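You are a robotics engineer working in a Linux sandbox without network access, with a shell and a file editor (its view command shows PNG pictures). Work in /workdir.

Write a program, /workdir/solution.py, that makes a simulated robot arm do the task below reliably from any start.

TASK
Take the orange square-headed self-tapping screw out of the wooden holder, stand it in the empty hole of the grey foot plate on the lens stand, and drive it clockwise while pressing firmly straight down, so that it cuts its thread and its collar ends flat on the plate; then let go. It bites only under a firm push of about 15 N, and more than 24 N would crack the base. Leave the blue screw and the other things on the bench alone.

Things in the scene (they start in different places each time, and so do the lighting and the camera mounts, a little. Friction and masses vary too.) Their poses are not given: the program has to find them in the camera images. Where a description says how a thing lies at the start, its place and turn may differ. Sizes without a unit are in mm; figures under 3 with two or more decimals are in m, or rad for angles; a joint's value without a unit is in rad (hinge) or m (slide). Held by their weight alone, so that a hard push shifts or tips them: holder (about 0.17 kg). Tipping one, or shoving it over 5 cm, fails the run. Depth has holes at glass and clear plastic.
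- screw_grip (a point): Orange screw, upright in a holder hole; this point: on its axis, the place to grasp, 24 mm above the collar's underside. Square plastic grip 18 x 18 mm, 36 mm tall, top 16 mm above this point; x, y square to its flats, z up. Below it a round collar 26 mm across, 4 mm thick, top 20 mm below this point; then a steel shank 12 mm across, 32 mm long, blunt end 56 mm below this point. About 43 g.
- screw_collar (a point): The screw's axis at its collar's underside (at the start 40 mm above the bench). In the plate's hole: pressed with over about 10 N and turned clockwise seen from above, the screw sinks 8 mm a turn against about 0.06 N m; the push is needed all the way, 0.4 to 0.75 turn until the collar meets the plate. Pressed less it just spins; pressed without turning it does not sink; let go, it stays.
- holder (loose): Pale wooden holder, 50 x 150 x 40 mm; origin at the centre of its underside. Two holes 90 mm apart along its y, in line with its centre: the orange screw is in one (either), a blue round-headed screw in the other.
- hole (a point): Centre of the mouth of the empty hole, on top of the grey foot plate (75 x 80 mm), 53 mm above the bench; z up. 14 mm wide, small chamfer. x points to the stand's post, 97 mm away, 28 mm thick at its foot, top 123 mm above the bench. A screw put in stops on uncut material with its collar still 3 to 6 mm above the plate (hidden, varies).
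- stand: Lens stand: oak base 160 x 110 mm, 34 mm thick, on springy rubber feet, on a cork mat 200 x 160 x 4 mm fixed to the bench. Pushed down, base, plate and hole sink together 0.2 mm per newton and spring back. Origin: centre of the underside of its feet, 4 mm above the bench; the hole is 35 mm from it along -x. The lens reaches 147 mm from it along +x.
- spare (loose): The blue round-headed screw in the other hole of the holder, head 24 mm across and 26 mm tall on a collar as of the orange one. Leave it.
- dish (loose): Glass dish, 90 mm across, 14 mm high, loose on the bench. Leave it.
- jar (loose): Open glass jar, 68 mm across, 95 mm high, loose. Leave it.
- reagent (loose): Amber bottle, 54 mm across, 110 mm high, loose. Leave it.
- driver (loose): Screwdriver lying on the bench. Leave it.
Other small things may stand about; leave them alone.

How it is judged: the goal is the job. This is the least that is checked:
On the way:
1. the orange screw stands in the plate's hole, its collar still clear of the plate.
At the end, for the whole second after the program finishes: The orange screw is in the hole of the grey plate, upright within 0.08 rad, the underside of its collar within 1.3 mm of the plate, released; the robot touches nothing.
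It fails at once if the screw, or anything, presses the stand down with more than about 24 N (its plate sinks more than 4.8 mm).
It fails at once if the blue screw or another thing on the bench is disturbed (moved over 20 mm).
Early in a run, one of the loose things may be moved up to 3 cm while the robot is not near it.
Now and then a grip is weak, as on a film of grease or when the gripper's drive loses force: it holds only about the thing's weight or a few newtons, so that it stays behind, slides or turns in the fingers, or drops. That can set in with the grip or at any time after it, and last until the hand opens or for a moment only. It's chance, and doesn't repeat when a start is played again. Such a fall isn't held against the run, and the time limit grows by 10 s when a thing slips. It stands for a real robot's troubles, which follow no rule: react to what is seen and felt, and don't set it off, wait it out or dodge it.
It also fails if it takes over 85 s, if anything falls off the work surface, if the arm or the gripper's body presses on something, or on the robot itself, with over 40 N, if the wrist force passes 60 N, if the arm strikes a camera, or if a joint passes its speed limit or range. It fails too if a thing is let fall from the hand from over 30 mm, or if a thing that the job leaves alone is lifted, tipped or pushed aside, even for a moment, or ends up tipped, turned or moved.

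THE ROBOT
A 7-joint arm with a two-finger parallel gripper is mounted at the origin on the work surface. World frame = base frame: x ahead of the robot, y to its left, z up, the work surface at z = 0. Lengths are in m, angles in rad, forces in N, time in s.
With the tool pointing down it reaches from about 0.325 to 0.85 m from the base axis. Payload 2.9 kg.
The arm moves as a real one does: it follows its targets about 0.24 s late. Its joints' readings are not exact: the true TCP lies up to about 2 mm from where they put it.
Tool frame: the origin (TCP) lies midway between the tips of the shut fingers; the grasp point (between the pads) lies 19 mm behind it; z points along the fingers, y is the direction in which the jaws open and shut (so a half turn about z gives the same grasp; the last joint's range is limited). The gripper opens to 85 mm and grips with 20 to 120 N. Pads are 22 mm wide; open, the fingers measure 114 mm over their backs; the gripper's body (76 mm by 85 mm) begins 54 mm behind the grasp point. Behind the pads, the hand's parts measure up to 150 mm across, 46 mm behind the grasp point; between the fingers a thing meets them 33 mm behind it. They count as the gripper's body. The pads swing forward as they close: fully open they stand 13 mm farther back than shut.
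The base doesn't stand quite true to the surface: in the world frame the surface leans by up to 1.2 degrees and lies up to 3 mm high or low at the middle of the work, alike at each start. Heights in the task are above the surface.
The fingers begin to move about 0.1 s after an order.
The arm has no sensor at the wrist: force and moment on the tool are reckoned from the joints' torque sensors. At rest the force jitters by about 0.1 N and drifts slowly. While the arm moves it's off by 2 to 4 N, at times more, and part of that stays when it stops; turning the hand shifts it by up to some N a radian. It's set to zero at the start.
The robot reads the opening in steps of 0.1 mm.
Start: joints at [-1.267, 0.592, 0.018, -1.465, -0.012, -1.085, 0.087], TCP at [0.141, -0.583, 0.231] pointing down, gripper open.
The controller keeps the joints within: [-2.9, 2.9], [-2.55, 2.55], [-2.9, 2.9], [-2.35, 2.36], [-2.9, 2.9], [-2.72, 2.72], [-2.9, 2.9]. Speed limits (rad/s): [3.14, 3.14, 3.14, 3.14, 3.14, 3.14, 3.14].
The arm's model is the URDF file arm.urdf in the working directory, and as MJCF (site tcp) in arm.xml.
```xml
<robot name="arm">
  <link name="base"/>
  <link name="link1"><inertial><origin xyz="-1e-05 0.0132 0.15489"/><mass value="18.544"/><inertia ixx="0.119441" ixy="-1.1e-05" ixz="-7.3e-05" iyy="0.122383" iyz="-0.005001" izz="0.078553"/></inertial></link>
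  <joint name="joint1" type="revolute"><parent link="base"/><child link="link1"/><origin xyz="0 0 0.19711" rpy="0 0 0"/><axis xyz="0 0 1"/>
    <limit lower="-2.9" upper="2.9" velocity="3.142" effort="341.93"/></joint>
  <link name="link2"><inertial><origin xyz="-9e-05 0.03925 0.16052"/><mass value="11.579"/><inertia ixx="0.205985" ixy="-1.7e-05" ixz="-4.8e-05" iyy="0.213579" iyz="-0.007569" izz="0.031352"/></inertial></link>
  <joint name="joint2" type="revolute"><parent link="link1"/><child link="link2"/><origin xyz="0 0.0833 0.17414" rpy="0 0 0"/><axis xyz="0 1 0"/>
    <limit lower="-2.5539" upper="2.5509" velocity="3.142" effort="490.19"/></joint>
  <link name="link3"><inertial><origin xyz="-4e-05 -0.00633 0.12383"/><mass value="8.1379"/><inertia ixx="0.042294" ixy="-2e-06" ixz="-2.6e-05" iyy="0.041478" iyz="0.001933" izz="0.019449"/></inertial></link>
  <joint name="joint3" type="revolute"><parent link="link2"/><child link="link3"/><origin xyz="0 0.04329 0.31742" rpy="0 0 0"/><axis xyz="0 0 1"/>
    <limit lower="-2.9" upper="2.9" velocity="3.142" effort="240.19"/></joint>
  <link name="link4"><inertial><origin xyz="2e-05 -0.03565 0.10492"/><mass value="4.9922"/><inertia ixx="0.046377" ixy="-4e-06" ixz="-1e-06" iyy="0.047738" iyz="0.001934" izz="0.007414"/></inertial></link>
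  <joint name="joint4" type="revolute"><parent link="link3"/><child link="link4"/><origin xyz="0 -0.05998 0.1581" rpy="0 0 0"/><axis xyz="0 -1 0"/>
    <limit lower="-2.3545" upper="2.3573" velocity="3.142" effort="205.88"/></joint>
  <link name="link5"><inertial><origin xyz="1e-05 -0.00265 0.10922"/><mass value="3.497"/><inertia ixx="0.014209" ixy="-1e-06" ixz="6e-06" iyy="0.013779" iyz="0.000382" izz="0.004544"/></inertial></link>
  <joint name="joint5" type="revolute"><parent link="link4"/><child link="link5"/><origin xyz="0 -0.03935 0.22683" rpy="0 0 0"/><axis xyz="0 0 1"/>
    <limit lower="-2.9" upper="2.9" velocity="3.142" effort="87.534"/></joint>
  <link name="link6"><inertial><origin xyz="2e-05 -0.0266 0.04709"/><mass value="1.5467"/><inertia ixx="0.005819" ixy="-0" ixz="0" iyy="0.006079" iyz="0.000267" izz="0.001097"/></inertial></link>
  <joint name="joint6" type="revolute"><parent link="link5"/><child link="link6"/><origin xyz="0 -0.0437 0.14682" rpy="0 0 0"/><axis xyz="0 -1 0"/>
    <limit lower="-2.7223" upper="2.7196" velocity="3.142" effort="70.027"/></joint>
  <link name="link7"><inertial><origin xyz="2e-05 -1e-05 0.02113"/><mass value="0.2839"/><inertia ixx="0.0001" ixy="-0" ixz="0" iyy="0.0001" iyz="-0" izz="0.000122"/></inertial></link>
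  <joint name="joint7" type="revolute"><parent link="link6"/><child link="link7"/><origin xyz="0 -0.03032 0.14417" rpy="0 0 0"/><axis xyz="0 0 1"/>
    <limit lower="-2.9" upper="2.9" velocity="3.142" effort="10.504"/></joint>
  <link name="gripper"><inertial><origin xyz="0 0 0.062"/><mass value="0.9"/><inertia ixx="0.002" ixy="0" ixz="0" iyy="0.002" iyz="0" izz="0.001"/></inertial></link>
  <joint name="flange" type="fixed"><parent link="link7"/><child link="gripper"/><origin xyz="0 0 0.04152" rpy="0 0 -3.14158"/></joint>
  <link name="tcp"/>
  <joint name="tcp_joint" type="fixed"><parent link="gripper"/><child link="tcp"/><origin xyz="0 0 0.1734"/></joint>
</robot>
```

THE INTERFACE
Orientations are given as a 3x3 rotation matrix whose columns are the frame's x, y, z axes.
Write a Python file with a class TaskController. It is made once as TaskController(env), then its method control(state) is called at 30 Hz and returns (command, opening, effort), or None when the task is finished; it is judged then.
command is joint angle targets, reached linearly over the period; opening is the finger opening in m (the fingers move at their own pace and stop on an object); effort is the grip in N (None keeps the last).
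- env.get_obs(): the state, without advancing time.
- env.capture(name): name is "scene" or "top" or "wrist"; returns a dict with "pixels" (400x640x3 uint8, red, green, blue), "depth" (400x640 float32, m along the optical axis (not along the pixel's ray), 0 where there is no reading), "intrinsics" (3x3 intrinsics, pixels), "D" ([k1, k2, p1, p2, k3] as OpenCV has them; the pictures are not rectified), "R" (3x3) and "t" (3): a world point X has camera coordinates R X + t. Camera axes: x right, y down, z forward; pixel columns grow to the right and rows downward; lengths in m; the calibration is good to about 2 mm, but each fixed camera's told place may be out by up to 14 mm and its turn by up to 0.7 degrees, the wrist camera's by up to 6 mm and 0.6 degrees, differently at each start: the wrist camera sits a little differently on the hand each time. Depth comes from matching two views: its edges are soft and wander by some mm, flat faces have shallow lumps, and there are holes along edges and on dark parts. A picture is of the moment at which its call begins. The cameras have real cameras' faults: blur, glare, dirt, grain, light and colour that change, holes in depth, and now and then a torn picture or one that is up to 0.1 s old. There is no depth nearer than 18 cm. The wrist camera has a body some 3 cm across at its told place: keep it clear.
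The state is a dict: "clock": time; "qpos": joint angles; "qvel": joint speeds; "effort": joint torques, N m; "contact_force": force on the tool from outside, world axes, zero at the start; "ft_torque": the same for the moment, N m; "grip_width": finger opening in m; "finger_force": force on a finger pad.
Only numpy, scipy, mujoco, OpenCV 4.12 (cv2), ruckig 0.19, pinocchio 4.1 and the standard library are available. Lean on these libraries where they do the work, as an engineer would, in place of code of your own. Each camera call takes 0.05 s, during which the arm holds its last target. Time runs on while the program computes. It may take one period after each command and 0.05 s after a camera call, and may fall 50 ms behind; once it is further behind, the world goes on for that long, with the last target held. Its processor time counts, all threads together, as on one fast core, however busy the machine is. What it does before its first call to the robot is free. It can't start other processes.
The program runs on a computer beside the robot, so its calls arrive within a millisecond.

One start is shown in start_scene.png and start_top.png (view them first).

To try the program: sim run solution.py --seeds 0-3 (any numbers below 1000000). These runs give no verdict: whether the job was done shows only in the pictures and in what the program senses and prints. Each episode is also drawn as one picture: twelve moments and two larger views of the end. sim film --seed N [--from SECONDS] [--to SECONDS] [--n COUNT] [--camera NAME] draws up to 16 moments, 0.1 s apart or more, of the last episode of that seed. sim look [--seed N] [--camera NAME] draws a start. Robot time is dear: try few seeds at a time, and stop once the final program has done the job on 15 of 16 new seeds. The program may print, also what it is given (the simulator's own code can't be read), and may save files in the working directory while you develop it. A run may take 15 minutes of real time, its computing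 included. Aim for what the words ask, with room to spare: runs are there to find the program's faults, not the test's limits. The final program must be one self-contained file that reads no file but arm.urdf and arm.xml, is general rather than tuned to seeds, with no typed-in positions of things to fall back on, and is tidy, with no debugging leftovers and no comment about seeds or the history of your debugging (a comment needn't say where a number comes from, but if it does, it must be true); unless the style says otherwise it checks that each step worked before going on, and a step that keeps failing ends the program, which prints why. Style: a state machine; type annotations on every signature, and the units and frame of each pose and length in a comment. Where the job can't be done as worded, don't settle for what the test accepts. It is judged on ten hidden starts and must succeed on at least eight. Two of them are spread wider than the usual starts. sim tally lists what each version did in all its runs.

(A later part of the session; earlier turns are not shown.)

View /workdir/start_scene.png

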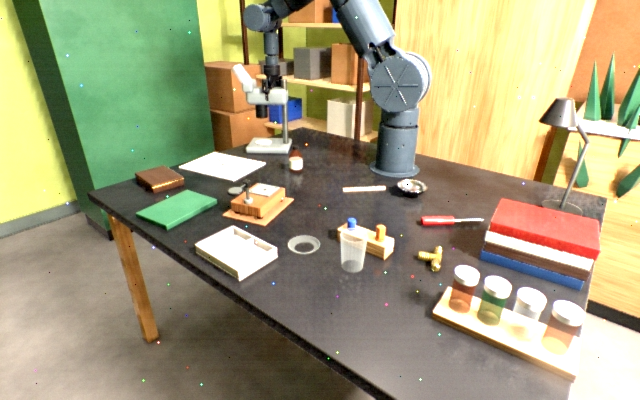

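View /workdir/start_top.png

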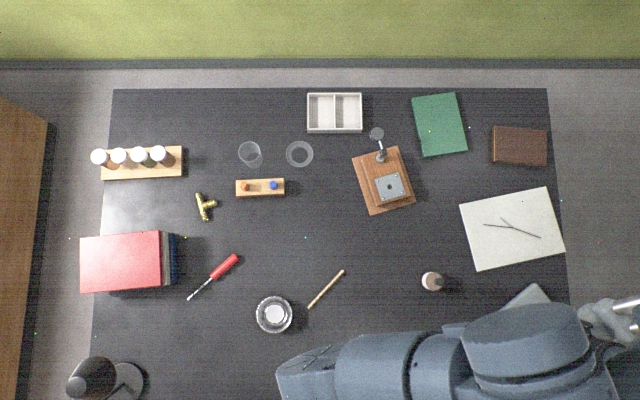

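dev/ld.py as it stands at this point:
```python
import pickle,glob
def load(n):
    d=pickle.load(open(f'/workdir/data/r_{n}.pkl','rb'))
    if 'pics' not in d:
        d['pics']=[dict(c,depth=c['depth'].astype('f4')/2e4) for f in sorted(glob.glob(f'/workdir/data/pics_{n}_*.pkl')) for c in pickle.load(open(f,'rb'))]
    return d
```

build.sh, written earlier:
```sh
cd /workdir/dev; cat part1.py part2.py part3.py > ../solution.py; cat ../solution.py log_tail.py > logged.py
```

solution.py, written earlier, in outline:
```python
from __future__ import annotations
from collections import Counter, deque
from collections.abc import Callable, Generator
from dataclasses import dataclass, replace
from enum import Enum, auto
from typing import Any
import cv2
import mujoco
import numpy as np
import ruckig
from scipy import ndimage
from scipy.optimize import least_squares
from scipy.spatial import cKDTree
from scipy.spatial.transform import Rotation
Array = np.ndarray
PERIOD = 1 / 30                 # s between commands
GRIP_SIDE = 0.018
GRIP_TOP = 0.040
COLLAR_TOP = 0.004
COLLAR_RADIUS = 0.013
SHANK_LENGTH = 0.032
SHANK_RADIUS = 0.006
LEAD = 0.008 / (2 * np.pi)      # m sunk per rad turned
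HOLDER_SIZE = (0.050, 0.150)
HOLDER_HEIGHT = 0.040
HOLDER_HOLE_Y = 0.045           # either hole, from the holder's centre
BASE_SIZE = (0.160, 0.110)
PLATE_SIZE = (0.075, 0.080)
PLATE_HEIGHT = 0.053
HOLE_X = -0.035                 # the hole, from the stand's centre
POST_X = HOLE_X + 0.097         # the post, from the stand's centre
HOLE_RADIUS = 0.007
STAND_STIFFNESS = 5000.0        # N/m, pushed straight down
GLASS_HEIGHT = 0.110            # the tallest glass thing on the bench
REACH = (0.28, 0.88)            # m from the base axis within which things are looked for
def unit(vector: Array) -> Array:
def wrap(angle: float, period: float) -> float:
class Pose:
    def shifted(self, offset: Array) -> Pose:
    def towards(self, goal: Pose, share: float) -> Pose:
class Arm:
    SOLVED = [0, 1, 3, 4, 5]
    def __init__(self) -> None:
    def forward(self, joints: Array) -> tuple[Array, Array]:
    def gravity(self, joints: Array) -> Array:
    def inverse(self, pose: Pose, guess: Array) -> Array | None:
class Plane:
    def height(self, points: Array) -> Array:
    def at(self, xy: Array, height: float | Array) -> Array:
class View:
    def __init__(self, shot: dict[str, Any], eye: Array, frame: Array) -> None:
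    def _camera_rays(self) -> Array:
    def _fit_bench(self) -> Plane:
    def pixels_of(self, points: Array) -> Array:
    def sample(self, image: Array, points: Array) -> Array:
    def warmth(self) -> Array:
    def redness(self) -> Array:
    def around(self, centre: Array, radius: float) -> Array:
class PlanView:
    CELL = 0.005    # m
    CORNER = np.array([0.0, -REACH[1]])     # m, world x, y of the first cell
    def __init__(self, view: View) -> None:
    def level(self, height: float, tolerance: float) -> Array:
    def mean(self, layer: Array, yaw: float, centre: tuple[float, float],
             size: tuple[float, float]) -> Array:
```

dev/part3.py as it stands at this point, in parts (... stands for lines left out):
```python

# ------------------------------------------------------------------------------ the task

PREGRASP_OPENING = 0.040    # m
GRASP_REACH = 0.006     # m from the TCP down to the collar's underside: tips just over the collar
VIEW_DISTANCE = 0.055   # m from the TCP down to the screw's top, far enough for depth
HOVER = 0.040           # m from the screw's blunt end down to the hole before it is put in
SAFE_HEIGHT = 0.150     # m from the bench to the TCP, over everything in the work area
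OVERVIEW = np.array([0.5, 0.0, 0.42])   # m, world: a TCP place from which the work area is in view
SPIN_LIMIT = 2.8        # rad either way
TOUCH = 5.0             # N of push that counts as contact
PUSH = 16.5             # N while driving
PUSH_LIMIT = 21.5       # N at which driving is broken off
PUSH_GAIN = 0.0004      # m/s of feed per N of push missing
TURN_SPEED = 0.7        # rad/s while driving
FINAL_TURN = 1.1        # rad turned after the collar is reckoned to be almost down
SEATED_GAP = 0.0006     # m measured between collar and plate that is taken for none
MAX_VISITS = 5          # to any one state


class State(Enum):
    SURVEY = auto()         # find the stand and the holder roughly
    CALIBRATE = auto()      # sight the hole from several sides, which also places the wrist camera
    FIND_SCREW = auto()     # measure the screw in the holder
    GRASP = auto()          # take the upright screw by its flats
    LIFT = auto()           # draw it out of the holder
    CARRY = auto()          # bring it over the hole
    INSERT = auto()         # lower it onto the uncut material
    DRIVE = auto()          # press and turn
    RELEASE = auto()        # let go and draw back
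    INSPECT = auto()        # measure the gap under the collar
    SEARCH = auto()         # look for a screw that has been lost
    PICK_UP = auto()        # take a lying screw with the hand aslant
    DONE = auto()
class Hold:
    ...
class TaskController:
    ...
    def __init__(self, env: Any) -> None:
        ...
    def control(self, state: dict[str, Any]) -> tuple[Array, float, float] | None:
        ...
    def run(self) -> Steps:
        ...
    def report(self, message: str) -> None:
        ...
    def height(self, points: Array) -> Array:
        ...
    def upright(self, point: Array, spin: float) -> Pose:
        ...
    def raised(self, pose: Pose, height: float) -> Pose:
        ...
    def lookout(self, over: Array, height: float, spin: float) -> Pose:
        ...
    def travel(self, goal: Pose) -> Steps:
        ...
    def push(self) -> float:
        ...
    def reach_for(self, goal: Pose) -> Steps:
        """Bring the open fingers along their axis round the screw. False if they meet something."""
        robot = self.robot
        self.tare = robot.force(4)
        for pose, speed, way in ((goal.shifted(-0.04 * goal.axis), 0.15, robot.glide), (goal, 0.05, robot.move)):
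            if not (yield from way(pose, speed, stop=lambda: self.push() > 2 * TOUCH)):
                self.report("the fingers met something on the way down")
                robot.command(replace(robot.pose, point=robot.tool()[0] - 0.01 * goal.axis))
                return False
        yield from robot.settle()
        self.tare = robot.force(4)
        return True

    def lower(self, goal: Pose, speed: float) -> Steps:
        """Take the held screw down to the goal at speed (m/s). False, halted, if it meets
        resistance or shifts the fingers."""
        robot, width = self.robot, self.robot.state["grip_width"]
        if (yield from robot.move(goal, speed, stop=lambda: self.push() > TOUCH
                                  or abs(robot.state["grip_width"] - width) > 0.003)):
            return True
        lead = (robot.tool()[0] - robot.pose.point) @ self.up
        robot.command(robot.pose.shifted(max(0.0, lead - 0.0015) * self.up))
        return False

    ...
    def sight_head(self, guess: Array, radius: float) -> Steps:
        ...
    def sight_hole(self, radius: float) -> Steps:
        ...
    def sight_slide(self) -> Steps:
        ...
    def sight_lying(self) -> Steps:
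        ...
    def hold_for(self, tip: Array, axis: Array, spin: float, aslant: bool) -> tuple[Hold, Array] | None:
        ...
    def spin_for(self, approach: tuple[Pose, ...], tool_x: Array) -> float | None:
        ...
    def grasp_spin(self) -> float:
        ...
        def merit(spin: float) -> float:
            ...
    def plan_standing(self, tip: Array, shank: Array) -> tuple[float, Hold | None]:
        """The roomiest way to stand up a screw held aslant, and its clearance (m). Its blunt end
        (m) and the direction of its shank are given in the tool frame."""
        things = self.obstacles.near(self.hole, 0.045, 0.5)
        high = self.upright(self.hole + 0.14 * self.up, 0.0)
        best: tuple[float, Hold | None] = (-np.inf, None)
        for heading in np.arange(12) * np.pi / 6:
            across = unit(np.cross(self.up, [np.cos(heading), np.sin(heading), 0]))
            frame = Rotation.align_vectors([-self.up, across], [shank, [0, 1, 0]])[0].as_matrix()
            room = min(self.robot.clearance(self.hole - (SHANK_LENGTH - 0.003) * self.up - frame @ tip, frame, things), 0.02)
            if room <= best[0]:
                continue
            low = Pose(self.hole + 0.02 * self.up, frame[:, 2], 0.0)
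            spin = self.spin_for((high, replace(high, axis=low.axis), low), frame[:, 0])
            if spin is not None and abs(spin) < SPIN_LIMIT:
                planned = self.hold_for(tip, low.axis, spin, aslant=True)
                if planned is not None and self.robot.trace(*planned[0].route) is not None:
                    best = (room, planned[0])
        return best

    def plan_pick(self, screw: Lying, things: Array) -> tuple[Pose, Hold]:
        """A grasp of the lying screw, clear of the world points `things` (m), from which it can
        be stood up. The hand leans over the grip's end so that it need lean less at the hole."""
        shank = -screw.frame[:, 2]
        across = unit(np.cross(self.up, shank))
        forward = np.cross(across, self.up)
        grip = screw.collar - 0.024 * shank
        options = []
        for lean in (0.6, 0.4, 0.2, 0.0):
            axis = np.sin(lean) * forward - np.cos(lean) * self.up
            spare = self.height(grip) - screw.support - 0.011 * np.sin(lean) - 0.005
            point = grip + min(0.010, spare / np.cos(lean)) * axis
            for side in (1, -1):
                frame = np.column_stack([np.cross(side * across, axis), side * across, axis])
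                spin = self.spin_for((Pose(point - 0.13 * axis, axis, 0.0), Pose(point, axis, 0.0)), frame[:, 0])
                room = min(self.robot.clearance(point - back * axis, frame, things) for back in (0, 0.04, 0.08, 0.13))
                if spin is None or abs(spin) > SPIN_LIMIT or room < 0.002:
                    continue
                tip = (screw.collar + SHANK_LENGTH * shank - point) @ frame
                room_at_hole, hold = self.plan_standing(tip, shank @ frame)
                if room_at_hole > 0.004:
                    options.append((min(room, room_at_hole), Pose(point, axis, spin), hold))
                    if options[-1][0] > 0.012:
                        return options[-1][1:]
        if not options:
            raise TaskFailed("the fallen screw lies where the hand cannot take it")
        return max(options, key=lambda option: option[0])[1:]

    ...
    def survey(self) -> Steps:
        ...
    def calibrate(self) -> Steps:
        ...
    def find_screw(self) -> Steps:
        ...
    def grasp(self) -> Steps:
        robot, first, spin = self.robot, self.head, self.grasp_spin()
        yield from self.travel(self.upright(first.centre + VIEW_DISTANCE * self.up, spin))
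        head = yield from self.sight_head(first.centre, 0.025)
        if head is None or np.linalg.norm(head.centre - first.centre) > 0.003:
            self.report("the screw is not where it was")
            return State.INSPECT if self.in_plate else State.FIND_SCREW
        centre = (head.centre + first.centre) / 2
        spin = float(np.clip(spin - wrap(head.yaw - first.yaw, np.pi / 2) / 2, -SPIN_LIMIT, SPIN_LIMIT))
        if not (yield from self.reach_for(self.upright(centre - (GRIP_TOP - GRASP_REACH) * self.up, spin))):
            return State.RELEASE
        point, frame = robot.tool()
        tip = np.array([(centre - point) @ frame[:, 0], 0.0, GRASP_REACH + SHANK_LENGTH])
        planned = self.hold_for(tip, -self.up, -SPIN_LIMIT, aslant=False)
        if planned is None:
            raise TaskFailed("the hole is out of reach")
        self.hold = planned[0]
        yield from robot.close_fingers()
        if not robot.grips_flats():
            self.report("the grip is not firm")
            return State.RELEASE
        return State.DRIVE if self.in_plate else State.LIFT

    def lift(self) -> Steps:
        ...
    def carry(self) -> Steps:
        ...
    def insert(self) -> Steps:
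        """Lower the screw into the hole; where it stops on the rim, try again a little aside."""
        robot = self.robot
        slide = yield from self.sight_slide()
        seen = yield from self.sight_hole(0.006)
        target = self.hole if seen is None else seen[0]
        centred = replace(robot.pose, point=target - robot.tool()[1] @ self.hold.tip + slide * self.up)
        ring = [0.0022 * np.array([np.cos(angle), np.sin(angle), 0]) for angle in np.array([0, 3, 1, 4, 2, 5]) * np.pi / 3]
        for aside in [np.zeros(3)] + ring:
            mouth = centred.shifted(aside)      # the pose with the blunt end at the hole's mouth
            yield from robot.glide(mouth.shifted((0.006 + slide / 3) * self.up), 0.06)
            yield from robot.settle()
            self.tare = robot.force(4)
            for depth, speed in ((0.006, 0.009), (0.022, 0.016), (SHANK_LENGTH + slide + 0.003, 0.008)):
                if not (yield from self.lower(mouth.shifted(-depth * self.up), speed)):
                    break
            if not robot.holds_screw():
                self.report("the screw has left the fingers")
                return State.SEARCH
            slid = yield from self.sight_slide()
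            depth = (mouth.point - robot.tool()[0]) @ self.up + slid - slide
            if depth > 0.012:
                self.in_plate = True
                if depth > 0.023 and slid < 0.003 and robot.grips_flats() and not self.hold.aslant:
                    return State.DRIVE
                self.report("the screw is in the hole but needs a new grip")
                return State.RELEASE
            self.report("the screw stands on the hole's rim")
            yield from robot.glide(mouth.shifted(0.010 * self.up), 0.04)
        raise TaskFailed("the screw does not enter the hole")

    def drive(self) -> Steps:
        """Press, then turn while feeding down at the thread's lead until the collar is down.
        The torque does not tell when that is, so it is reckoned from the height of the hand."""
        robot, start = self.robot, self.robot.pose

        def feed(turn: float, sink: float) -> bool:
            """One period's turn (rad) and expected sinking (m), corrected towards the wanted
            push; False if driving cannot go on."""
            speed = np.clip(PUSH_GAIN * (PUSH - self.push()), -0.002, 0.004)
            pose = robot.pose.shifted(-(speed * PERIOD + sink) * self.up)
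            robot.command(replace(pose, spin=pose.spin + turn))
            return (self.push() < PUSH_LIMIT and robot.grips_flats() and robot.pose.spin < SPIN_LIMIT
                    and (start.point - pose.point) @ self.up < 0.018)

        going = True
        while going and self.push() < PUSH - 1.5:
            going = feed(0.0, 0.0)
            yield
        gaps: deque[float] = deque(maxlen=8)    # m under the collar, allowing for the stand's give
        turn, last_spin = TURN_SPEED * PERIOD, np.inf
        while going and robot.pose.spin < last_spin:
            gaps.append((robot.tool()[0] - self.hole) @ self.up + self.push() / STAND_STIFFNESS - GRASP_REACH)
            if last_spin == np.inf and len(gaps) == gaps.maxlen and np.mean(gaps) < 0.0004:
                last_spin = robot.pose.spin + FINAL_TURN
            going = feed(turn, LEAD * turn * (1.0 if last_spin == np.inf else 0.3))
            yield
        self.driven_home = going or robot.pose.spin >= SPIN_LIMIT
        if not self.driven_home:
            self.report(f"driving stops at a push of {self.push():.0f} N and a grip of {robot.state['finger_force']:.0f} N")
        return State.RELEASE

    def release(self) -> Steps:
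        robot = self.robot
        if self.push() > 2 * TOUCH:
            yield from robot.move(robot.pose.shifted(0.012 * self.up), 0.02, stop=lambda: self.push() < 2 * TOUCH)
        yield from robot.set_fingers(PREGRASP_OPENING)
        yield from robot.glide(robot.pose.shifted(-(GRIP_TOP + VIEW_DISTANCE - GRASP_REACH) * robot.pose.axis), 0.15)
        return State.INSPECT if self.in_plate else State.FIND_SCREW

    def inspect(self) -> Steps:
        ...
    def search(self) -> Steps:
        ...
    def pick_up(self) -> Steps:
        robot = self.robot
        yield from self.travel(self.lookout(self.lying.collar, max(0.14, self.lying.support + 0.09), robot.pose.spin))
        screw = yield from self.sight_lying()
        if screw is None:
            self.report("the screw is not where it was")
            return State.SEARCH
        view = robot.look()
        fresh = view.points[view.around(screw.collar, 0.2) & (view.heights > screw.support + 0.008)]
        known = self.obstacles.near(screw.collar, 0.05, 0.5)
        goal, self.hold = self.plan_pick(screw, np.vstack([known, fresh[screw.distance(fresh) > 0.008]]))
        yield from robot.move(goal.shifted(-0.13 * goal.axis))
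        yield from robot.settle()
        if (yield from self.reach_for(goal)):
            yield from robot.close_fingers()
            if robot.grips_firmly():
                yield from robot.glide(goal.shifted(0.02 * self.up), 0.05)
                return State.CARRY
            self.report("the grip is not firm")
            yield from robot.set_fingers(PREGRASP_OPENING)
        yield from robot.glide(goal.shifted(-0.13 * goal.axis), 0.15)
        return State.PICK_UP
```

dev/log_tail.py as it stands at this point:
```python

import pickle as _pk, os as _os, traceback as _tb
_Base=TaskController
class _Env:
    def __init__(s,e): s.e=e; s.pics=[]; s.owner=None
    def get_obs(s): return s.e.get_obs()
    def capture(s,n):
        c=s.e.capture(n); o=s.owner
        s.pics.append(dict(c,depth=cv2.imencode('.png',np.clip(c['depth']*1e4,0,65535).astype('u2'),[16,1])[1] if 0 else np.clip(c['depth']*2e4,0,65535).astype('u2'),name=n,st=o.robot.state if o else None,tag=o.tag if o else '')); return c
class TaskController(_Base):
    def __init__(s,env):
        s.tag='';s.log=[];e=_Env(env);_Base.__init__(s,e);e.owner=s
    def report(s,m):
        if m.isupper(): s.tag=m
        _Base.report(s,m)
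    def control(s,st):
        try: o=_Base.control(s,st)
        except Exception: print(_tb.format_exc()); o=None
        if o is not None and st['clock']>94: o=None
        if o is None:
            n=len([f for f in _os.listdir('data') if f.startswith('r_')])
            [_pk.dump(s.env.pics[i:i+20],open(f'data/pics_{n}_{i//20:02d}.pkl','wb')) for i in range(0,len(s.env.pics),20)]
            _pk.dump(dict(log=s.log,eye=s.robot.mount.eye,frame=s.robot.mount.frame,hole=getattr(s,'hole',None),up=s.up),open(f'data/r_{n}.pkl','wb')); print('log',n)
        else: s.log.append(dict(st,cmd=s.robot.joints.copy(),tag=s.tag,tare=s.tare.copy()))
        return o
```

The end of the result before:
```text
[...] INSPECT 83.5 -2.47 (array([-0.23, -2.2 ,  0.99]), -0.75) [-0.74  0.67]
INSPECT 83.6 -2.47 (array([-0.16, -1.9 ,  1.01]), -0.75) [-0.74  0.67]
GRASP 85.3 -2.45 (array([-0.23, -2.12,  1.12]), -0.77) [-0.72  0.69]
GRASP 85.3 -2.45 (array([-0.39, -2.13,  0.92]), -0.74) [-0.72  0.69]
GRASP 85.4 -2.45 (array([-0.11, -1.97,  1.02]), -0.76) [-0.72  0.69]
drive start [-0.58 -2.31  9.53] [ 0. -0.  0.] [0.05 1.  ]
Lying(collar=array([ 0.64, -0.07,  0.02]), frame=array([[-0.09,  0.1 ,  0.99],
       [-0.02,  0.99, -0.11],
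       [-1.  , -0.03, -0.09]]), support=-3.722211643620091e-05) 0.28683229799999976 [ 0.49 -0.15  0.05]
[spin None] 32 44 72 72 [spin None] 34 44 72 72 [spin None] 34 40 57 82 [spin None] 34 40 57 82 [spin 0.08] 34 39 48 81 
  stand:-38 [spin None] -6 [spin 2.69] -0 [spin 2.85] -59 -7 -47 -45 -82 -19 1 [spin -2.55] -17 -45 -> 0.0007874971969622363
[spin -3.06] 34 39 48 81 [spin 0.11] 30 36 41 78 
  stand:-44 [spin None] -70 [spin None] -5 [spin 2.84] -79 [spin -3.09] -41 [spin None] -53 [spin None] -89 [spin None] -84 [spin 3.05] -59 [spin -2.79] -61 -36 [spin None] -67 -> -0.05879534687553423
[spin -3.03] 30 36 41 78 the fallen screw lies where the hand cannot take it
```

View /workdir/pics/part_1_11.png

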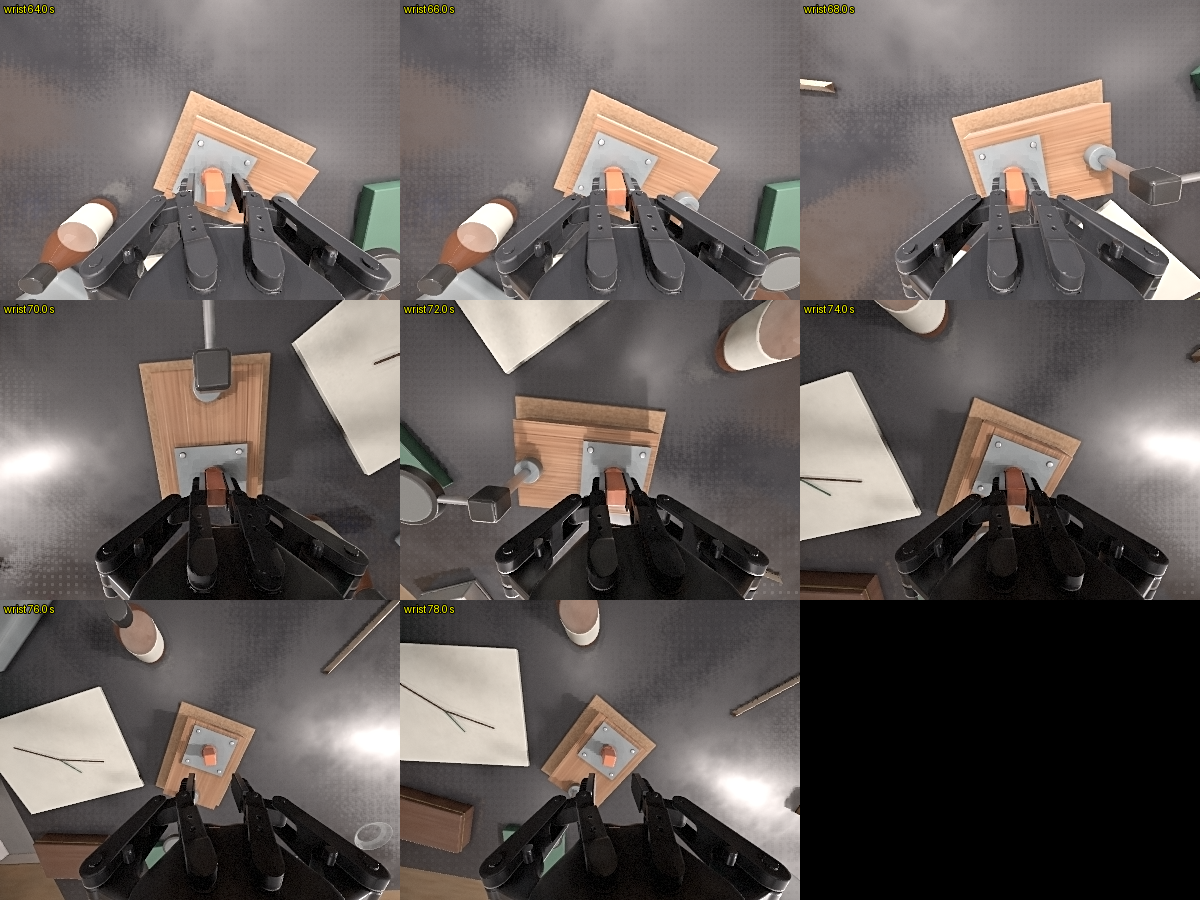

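```bash
cd /workdir/dev; cat > t13.py <<'E'
import os,sys,time; os.chdir('/workdir');sys.path.insert(0,'/workdir')
from ld import *
from solution import *
np.set_printoptions(precision=1,suppress=True,linewidth=200)
arm=Arm();rows=[[],[]]
for n in (0,2,3,4):
    d=load(n);H=d['hole'];P=[c for c in d['pics'] if c['tag']=='INSERT']
    for k,c in enumerate((P[0],P[-1])):
        p,R=arm.forward(c['st']['qpos']);v=View(c,p+R@d['eye'],R@d['frame']);S=7
        im=cv2.resize(c['pixels'][180:300,295:365,::-1],None,fx=S,fy=S,interpolation=cv2.INTER_CUBIC)
        def dr(L,col=(0,255,0)):
            uv=(v.pixels_of(p+np.array(L)@R.T)-[295,180]+.5)*S;cv2.polylines(im,[uv.astype('i4')],True,col,1)
        a=np.linspace(0,6.283,40)
        dr([(x*.009,y*.009,-.034) for x,y in((1,1),(1,-1),(-1,-1),(-1,1))])
        dr(np.c_[.013*np.cos(a),.013*np.sin(a),a*0+.006]);dr(np.c_[.006*np.cos(a),.006*np.sin(a),a*0+.038],(255,0,0))
        rows[k].append(im)
    L=[l for l in d['log'] if l['tag']=='DRIVE']
    print(n,'ins end F',[l for l in d['log'] if l['tag']=='INSERT'][-20]['contact_force']-L[0]['tare'])
    for s in np.arange(-2.5,2.6,.5):
        K=[l for l in L if abs(l['qpos'][6]-s)<.25]
        if K:print('  ',s,np.mean([l['contact_force']-l['tare'] for l in K],0),np.mean([(arm.forward(l['qpos'])[0]-H)*1e3 for l in K],0),np.mean([l['ft_torque'] for l in K],0)*5)
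cv2.imwrite('/tmp/a.png',np.vstack([np.hstack(r) for r in rows]))
E
python3 t13.py
```

View /tmp/a.png

```text
0 ins end F [ 3.5 -5.3  1. ]
   -2.5 [-0.6 -3.6 15.3] [ 0.4 -0.   5.5] [-5.   1.3  0.7]
   -2.0 [-0.9 -2.2 16.1] [ 0.7 -0.2  4.7] [-4.6  1.4  0.6]
   -1.5 [ 0.2 -1.  16.1] [ 0.8 -0.5  4.1] [-3.6  1.3  0.4]
   -1.0 [-0.4 -1.9 16.8] [ 0.8 -0.7  3.4] [-5.7  1.1  0.1]
   -0.5 [ 2.3 -4.3 17.5] [ 0.7 -0.9  2.8] [-8.3 -0.3  0. ]
   0.0 [ 2.8 -2.7 17.4] [ 0.4 -0.7  2.4] [-6.2  0.2  0.2]
   0.5 [ 3.4  0.3 18.2] [ 0.4 -0.1  2.1] [-1.   0.2  0.5]
   1.0 [ 1.6  1.7 19.1] [0.8 0.1 2. ] [0.4 1.5 0.2]
   1.5 [ 3.1  0.7 18.2] [1.  0.1 2. ] [0.5 0.2 0.7]
   2.0 [ 3.7 -0.2 17.9] [ 1.1 -0.   2.1] [-0.1 -0.5  0.7]
   2.5 [ 2.8 -0.8 17.7] [ 1.2 -0.1  2.1] [-0.6 -0.7  0.9]
2 ins end F [ 1.9 -5.3  0.2]
   -2.5 [-2.7 -2.5 15.8] [ 0.9 -0.5  6.1] [-3.4  2.8  0.8]
   -2.0 [-2.3 -4.8 16. ] [ 1.  -0.7  5.3] [-3.6  4.1  0.7]
   -1.5 [-5.2 -6.1 17.4] [ 0.9 -0.9  4.6] [-5.2  3.1 -0.2]
   -1.0 [-5.3 -7.2 16.2] [ 0.9 -1.   4.1] [-5.3  4.   0.6]
   -0.5 [-3.7 -8.2 17.3] [ 0.7 -1.   3.4] [-5.7  3.2  2.1]
   0.0 [-4.5 -7.3 16.4] [ 0.5 -1.   2.9] [-6.2  2.7  1.4]
   0.5 [-4.1 -3.7 17.1] [ 0.5 -0.5  2.6] [-2.4  2.   1.1]
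   1.0 [-3.4 -1.1 17.9] [ 0.7 -0.2  2.5] [-0.1  1.5  0.7]
3 ins end F [ 0.9 -3.2 -1.3]
   -2.5 [-2.  -0.8 17.2] [0.3 0.1 6. ] [-0.7  2.5  3.6]
   -2.0 [-2.  -2.5 16.5] [ 0.5 -0.2  5.5] [-2.7  2.5  4.6]
   -1.5 [-3.3 -4.  15.9] [ 0.5 -0.4  4.9] [-2.9  3.4  3.9]
   -1.0 [-5.3 -4.7 16.1] [ 0.5 -0.7  4.1] [-3.9  4.1  2.5]
   -0.5 [-4.6 -6.6 16.2] [ 0.3 -0.8  3.3] [-5.   3.6  2.1]
   0.0 [-5.4 -7.6 17.2] [ 0.  -1.   2.7] [-5.9  4.7  0.9]
   0.5 [-5.6 -4.9 15.8] [ 0.  -0.5  2.4] [-3.   3.2 -0.3]
   1.0 [-6.3 -2.4 17.3] [ 0.4 -0.1  2.3] [0.3 2.  0.1]
4 ins end F [ 2.3 -0.2  2.1]
   -2.5 [-2.5 -0.3 16.2] [0.3 0.2 7.6] [-1.   4.1 -1.2]
   -2.0 [-1.9 -3.4 16.9] [ 0.3 -0.2  7. ] [-2.8  5.6 -0.3]
   -1.5 [-2.5 -4.6 15.6] [ 0.2 -0.5  6.4] [-3.3  5.1  0.1]
   -1.0 [-2.4 -5.6 16.5] [-0.  -0.8  5.5] [-4.6  5.   0.1]
   -0.5 [-2.4 -7.1 17. ] [-0.3 -0.9  4.9] [-4.5  4.2  0.8]
   0.0 [-3.1 -8.  16.8] [-0.6 -0.9  4.2] [-3.9  5.4  0.1]
   0.5 [-5.3 -5.9 17.6] [-0.9 -0.8  3.5] [-3.7  6.1  0.7]
   1.0 [-5.3 -3.3 17.2] [-0.9 -0.4  3.2] [-2.1  5.   1. ]
   1.5 [-3.1 -1.9 17.7] [0.2 0.  3. ] [ 0.3  1.9 -0.1]
   2.0 [-1.7 -1.3 16.9] [0.6 0.1 3.1] [ 0.5 -0.1 -0.7]
   2.5 [-3.7 -0.6 17.8] [0.8 0.1 3. ] [-1.1  0.2 -1.5]
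```

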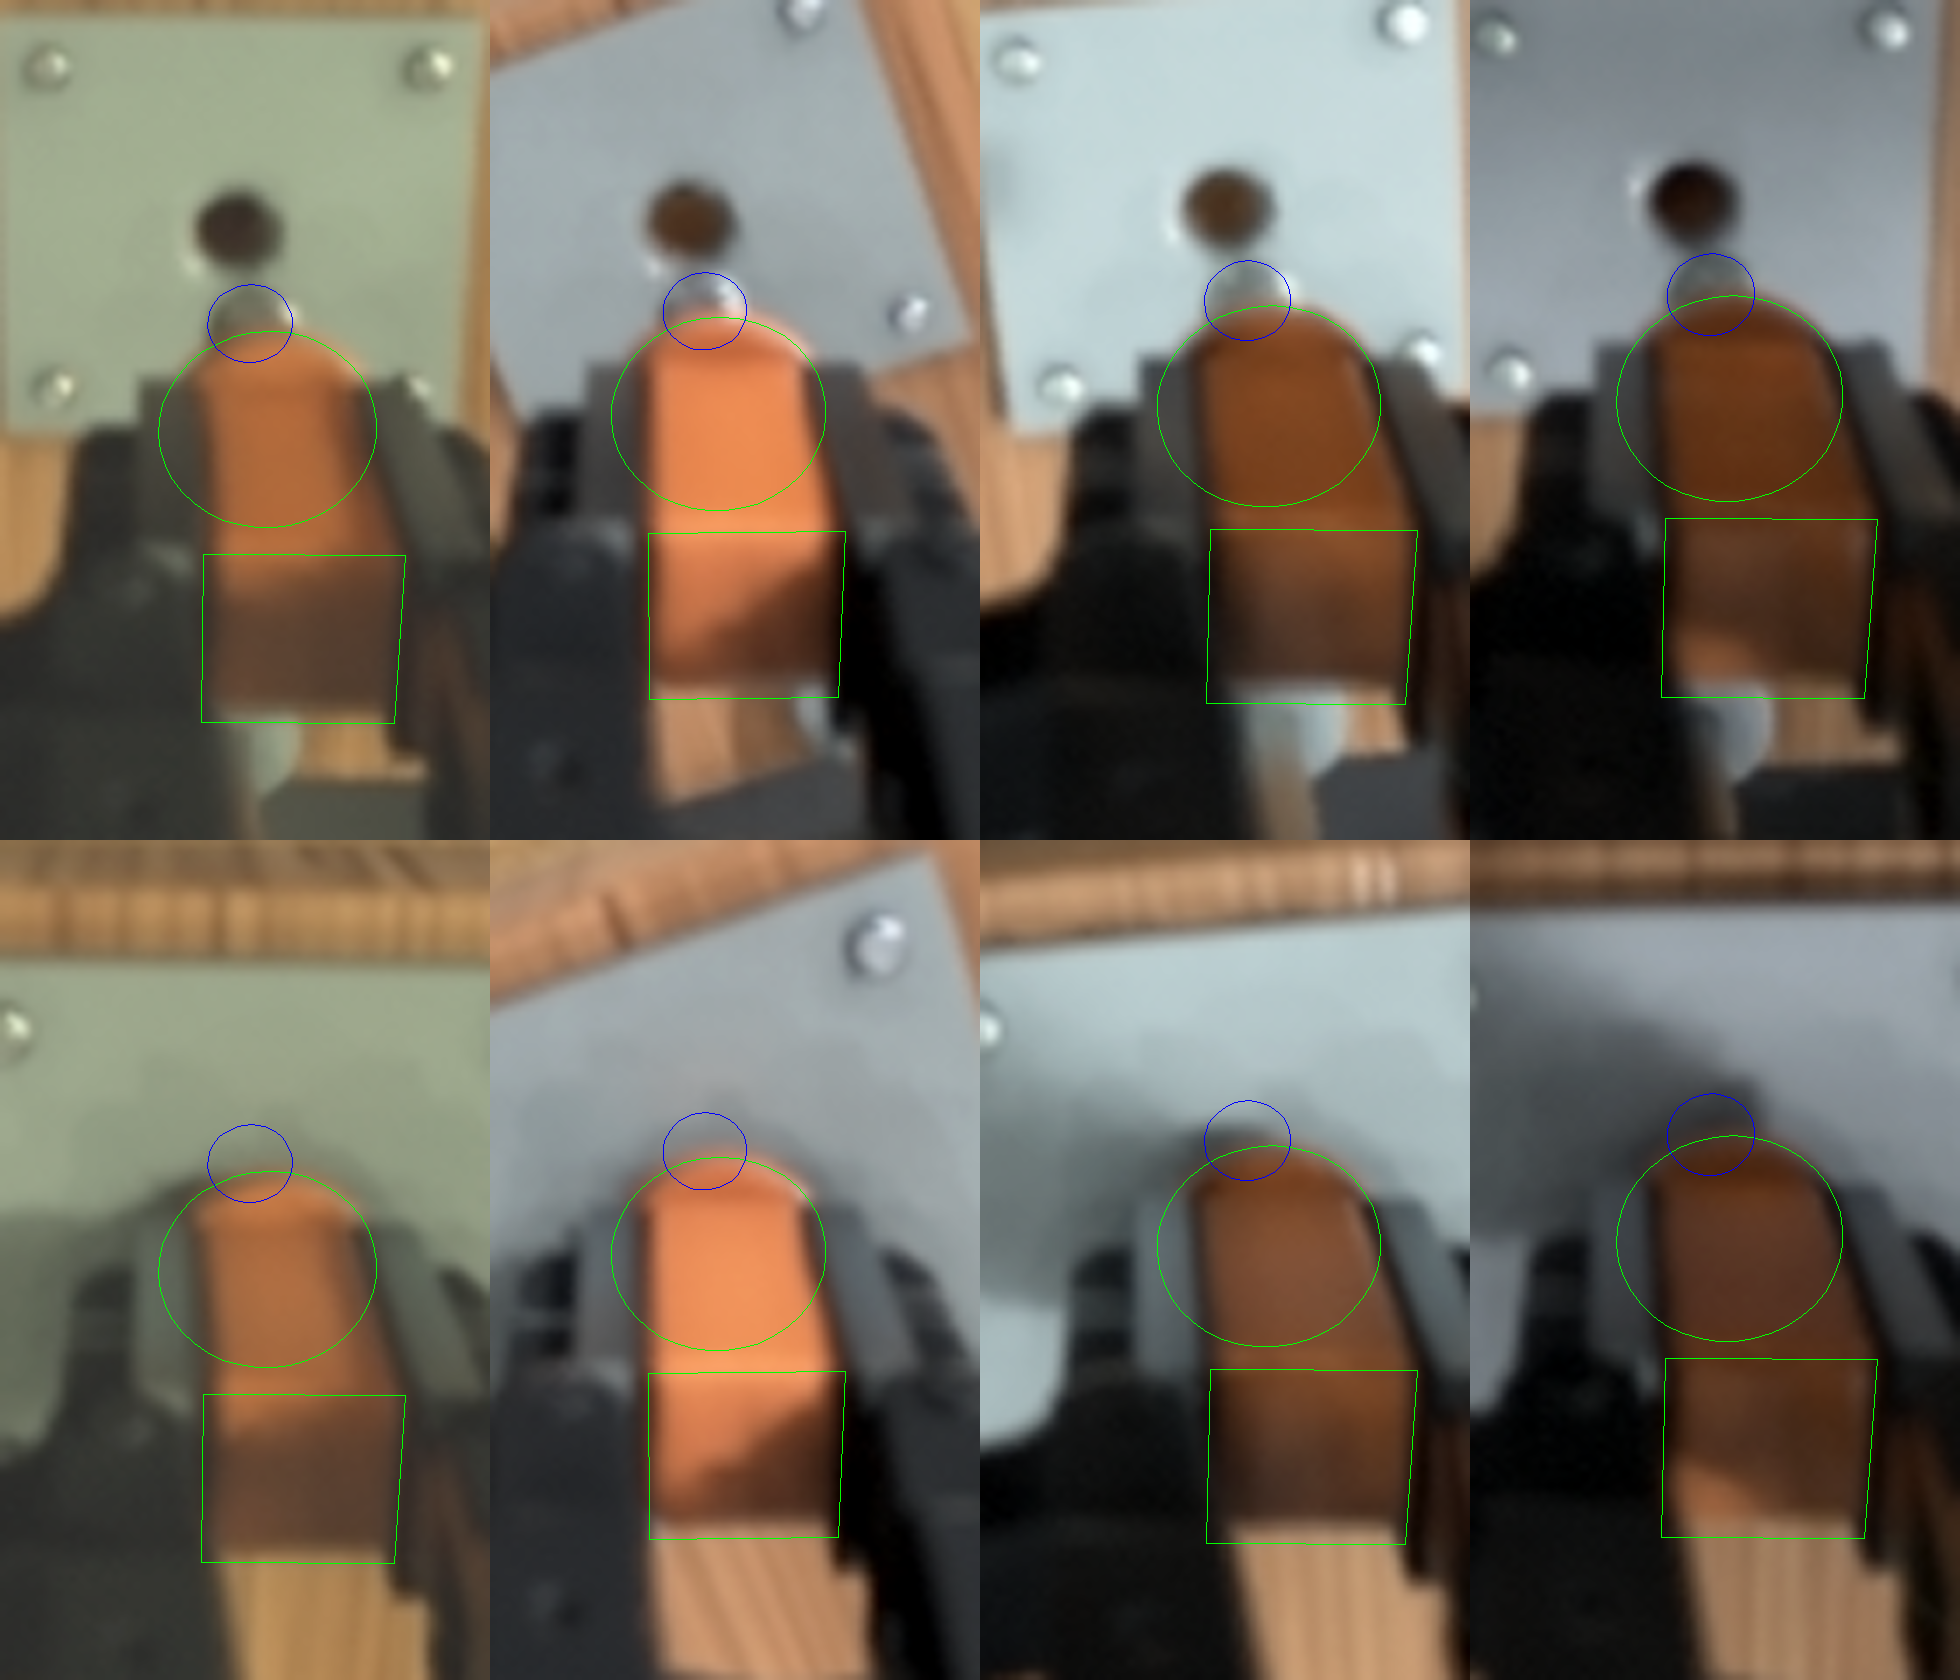

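```bash
cd /workdir/dev; python3 - <<'E'
s=open('part3.py').read()
def rep(a,b):
    global s
    assert s.count(a)==1,(a,s.count(a))
    s=s.replace(a,b)
rep('''"""Bring the open fingers along their axis round the screw. False if they meet something."""''','''"""Bring the open fingers straight down round the screw. False if they meet something."""''')
rep("(goal.shifted(-0.04 * goal.axis), 0.15","(goal.shifted(0.04 * self.up), 0.15")
rep("robot.tool()[0] - 0.01 * goal.axis","robot.tool()[0] + 0.01 * self.up")
rep('''    def lower(self''','''    def take_hold(self, sound: Callable[[], bool]) -> Steps:
        """Close the fingers, anew if the grip is not sound. False, with open fingers, if it never is."""
        for _ in range(3):
            yield from self.robot.close_fingers()
            yield from self.robot.wait(0.1)
            if sound():
                return True
            self.report("the grip is not firm")
            yield from self.robot.set_fingers(PREGRASP_OPENING)
        return False

    def lower(self''')
rep('''        centre = (head.centre + first.centre) / 2
''','''        centre = (head.centre + first.centre) / 2
        if self.in_plate:   # the screw may lean a little, and must be turned about the hole's axis
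            centre = self.hole + ((centre - self.hole) @ self.up) * self.up
''')
rep('''        yield from robot.close_fingers()
        if not robot.grips_flats():
            self.report("the grip is not firm")
            return State.RELEASE
''','''        if not (yield from self.take_hold(robot.grips_flats)):
            return State.RELEASE
''')
a=s.index("        yield from robot.move(goal.shifted(-0.13 * goal.axis))")
s=s[:a]+'''        above = self.raised(goal, robot.pose.point @ self.up - self.obstacles.bench.offset)
        yield from robot.move(above)
        yield from robot.settle()
        if (yield from self.reach_for(goal)) and (yield from self.take_hold(robot.grips_firmly)):
            yield from robot.glide(goal.shifted(0.02 * self.up), 0.05)
            return State.CARRY
        yield from robot.glide(above, 0.15)
        return State.PICK_UP
'''
rep("self.raised(goal, robot.pose.point @ self.up - self.obstacles.bench.offset)","self.raised(goal, SAFE_HEIGHT)")
rep("self.lookout(self.lying.collar, max(0.14, self.lying.support + 0.09), robot.pose.spin)","self.lookout(self.lying.collar, SAFE_HEIGHT, robot.pose.spin)")
rep('''                spin = self.spin_for((Pose(point - 0.13 * axis, axis, 0.0), Pose(point, axis, 0.0)), frame[:, 0])
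                room = min(self.robot.clearance(point - back * axis, frame, things) for back in (0, 0.04, 0.08, 0.13))
''','''                goal = Pose(point, axis, 0.0)
                spin = self.spin_for((self.raised(goal, SAFE_HEIGHT), goal), frame[:, 0])
                room = min(self.robot.clearance(point + rise * self.up, frame, things) for rise in np.arange(6) * 0.025)
''')
rep("Pose(point, axis, spin), hold))","replace(goal, spin=spin), hold))")
rep("for lean in (0.6, 0.4, 0.2, 0.0):","for lean in (0.7, 0.55, 0.4, 0.25, 0.0):")
rep("for heading in np.arange(12) * np.pi / 6:","for heading in np.arange(24) * np.pi / 12:")
rep('''            room = min(self.robot.clearance(self.hole - (SHANK_LENGTH - 0.003) * self.up - frame @ tip, frame, things), 0.02)
            if room <= best[0]:''','''            room = min(self.robot.clearance(self.hole - ASLANT_DEPTH * self.up - frame @ tip, frame, things), 0.02)
            if room <= best[0]:''')
rep("best: tuple[float, Hold | None] = (-np.inf, None)","best: tuple[float, Hold | None] = (0.004, None)")
rep("if room_at_hole > 0.004:","if hold is not None:")
rep("SAFE_HEIGHT = ","ASLANT_DEPTH = 0.022    # m that a screw held aslant is put into the hole before it is let go\nSAFE_HEIGHT = ")
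rep('''        for aside in [np.zeros(3)] + ring:''','''        stages = [(0.006, 0.009), (ASLANT_DEPTH, 0.016)]    # depth (m) and speed (m/s): slow where it may touch
        if not self.hold.aslant:
            stages.append((SHANK_LENGTH + slide + 0.003, 0.008))
        for aside in [np.zeros(3)] + ring:''')
rep("for depth, speed in ((0.006, 0.009), (0.022, 0.016), (SHANK_LENGTH + slide + 0.003, 0.008)):","for depth, speed in stages:")
rep("robot.pose.shifted(-(GRIP_TOP + VIEW_DISTANCE - GRASP_REACH) * robot.pose.axis), 0.15)","robot.pose.shifted((GRIP_TOP + VIEW_DISTANCE - GRASP_REACH) * self.up), 0.15)")
a=s.index("        gaps: deque[float]"); b=s.index("        if not self.driven_home")
s=s[:a]+'''        gaps: list[float] = []      # m under the collar, allowing for the stand's give
        turn, seated = TURN_SPEED * PERIOD, False
        while going and not seated:
            gaps.append((robot.tool()[0] - self.hole) @ self.up + self.push() / STAND_STIFFNESS - GRASP_REACH)
            gap = np.mean(gaps[-15:])
            if len(gaps) >= STALL_PERIODS + 15:
                sunk = np.mean(gaps[-STALL_PERIODS - 15:-STALL_PERIODS]) - gap
                seated = gap < 0.0012 and sunk < 0.3 * LEAD * turn * STALL_PERIODS
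            going = feed(turn, LEAD * turn * (1.0 if gap > 0.0005 else 0.3))
            yield
        self.driven_home = seated or robot.pose.spin >= SPIN_LIMIT
'''+s[b:]
rep("FINAL_TURN = 1.1        # rad turned after the collar is reckoned to be almost down","STALL_PERIODS = 36      # of turning with hardly any sinking, after which the collar is taken to be down")
rep("The torque does not tell when that is, so it is reckoned from the height of the hand.","The torque does not tell when that is; the screw's ceasing to sink does.")
open('part3.py','w').write(s)
s=open('log_tail.py').read().replace("st['clock']>94","st['clock']>84.5")
open('log_tail.py','w').write(s)
E
sh build.sh; python3 t12.py | tail -12 | cut -c1-400; cd ..; sim run dev/logged.py --seeds 20-25
```

```text
INSPECT 83.5 -2.47 (array([-0.23, -2.2 ,  0.99]), -0.75) [-0.74  0.67]
INSPECT 83.6 -2.47 (array([-0.16, -1.9 ,  1.01]), -0.75) [-0.74  0.67]
GRASP 85.3 -2.45 (array([-0.23, -2.12,  1.12]), -0.77) [-0.72  0.69]
GRASP 85.3 -2.45 (array([-0.39, -2.13,  0.92]), -0.74) [-0.72  0.69]
GRASP 85.4 -2.45 (array([-0.11, -1.97,  1.02]), -0.76) [-0.72  0.69]
drive start [-0.58 -2.31  9.53] [ 0. -0.  0.] [0.05 1.  ]
Lying(collar=array([ 0.64, -0.07,  0.02]), frame=array([[-0.09,  0.1 ,  0.99],
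       [-0.02,  0.99, -0.11],
       [-1.  , -0.03, -0.09]]), support=-3.722211643620091e-05) 0.2551884099999997 [ 0.49 -0.15  0.05]
[spin None] 20 39 44 57 76 82 [spin None] 34 39 44 57 76 82 [spin None] 34 39 40 52 73 82 [spin None] 34 39 40 52 73 82 [spin 0.07] 34 34 40 46 69 81 
  stand:-38 -23 -6 16 [spin 2.79] 18 [spin 2.85] 14 8 7 19 [spin None] -1 -43 -59 -46 -27 -67 -36 4 21 [spin -2.64] 17 5 -17 -33 -38 -38 -> 0.02
(Pose(point=array([ 0.66, -0.07,  0.01]), axis=array([-0.38,  0.03, -0.93]), spin=np.float64(0.069350525378848)), Hold(tip=array([-0.05, -0.  ,  0.01]), route=(Pose(point=array([ 0.49, -0.15,  0.19]), axis=array([ 0.01, -0.01, -1.  ]), spin=np.float64(-2.6375424893130193)), Pose(point=array([ 0.49, -0.15,  0.2 ]), axis=array([ 0.25,  0.92, -0.31]), spin=np.float64(-2.6375424893130193)), Pose(point
seed 20: ran (42.16 s, 0.66 s of it while the program computed)
  peaks (forces smoothed over 0.04 s; joint_speed as a share of its limit): {'wrist_N': 17.71, 'joint_speed': 0.78}
  printed:
      0.1 s  SURVEY
      0.9 s  CALIBRATE
     11.9 s  FIND_SCREW
     14.1 s  GRASP
     18.9 s  LIFT
     20.6 s  CARRY
     23.9 s  INSERT
     30.3 s  DRIVE
     37.0 s  RELEASE
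     39.0 s  INSPECT
     40.8 s  the collar is 0.3 mm over the plate
     40.8 s  the screw is seated and released
    log 10
seed 21: ran (42.46 s, 0.66 s of it while the program computed)
  peaks (forces smoothed over 0.04 s; joint_speed as a share of its limit): {'wrist_N': 17.69, 'joint_speed': 0.79}
  printed:
      0.1 s  SURVEY
      0.9 s  CALIBRATE
     12.2 s  FIND_SCREW
     14.3 s  GRASP
     19.9 s  LIFT
     21.6 s  CARRY
     24.6 s  INSERT
     30.4 s  DRIVE
     37.2 s  RELEASE
     39.2 s  INSPECT
     41.1 s  the collar is 0.3 mm over the plate
     41.1 s  the screw is seated and released
    log 11
seed 22: ran (40.72 s, 0.65 s of it while the program computed)
  peaks (forces smoothed over 0.04 s; joint_speed as a share of its limit): {'wrist_N': 17.81, 'joint_speed': 0.78}
  printed:
      0.1 s  SURVEY
      0.9 s  CALIBRATE
     10.9 s  FIND_SCREW
     12.9 s  GRASP
     17.8 s  LIFT
     19.5 s  CARRY
     22.9 s  INSERT
     28.8 s  DRIVE
     35.5 s  RELEASE
     37.5 s  INSPECT
     39.4 s  the collar is 0.2 mm over the plate
     39.4 s  the screw is seated and released
    log 8
seed 23: ran (41.94 s, 0.64 s of it while the program computed)
  peaks (forces smoothed over 0.04 s; joint_speed as a share of its limit): {'wrist_N': 20.22, 'joint_speed': 0.79}
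  printed:
      0.1 s  SURVEY
      0.9 s  CALIBRATE
     11.4 s  FIND_SCREW
     14.0 s  GRASP
     19.0 s  LIFT
     20.7 s  CARRY
     24.4 s  INSERT
     30.4 s  DRIVE
     36.7 s  RELEASE
     38.7 s  INSPECT
     40.6 s  the collar is 0.3 mm over the plate
     40.6 s  the screw is seated and released
    log 9
seed 24: ran (41.18 s, 0.65 s of it while the program computed)
  peaks (forces smoothed over 0.04 s; joint_speed as a share of its limit): {'wrist_N': 18.41, 'joint_speed': 0.79}
  printed:
      0.1 s  SURVEY
      0.9 s  CALIBRATE
     10.3 s  FIND_SCREW
     12.8 s  GRASP
     18.2 s  LIFT
     20.0 s  CARRY
     23.8 s  INSERT
     30.0 s  DRIVE
     36.0 s  RELEASE
     38.0 s  INSPECT
     39.8 s  the collar is 0.1 mm over the plate
     39.8 s  the screw is seated and released
    log 12
seed 25: ran (40.75 s, 0.65 s of it while the program computed)
  peaks (forces smoothed over 0.04 s; joint_speed as a share of its limit): {'wrist_N': 16.31, 'joint_speed': 0.79}
  printed:
      0.1 s  SURVEY
      0.9 s  CALIBRATE
     11.0 s  FIND_SCREW
     13.1 s  GRASP
     18.1 s  LIFT
     19.8 s  CARRY
     23.2 s  INSERT
     29.2 s  DRIVE
     35.5 s  RELEASE
     37.5 s  INSPECT
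     39.4 s  the collar is 0.4 mm over the plate
     39.4 s  the screw is seated and released
    log 13
seed 20 drawn, picture: /workdir/pics/film_22_20.png
seed 21 drawn, picture: /workdir/pics/film_22_21.png
seed 22 drawn, picture: /workdir/pics/film_22_22.png
seed 23 drawn, picture: /workdir/pics/film_22_23.png
seed 24 drawn, picture: /workdir/pics/film_22_24.png
seed 25 drawn, picture: /workdir/pics/film_22_25.png
6 run
```

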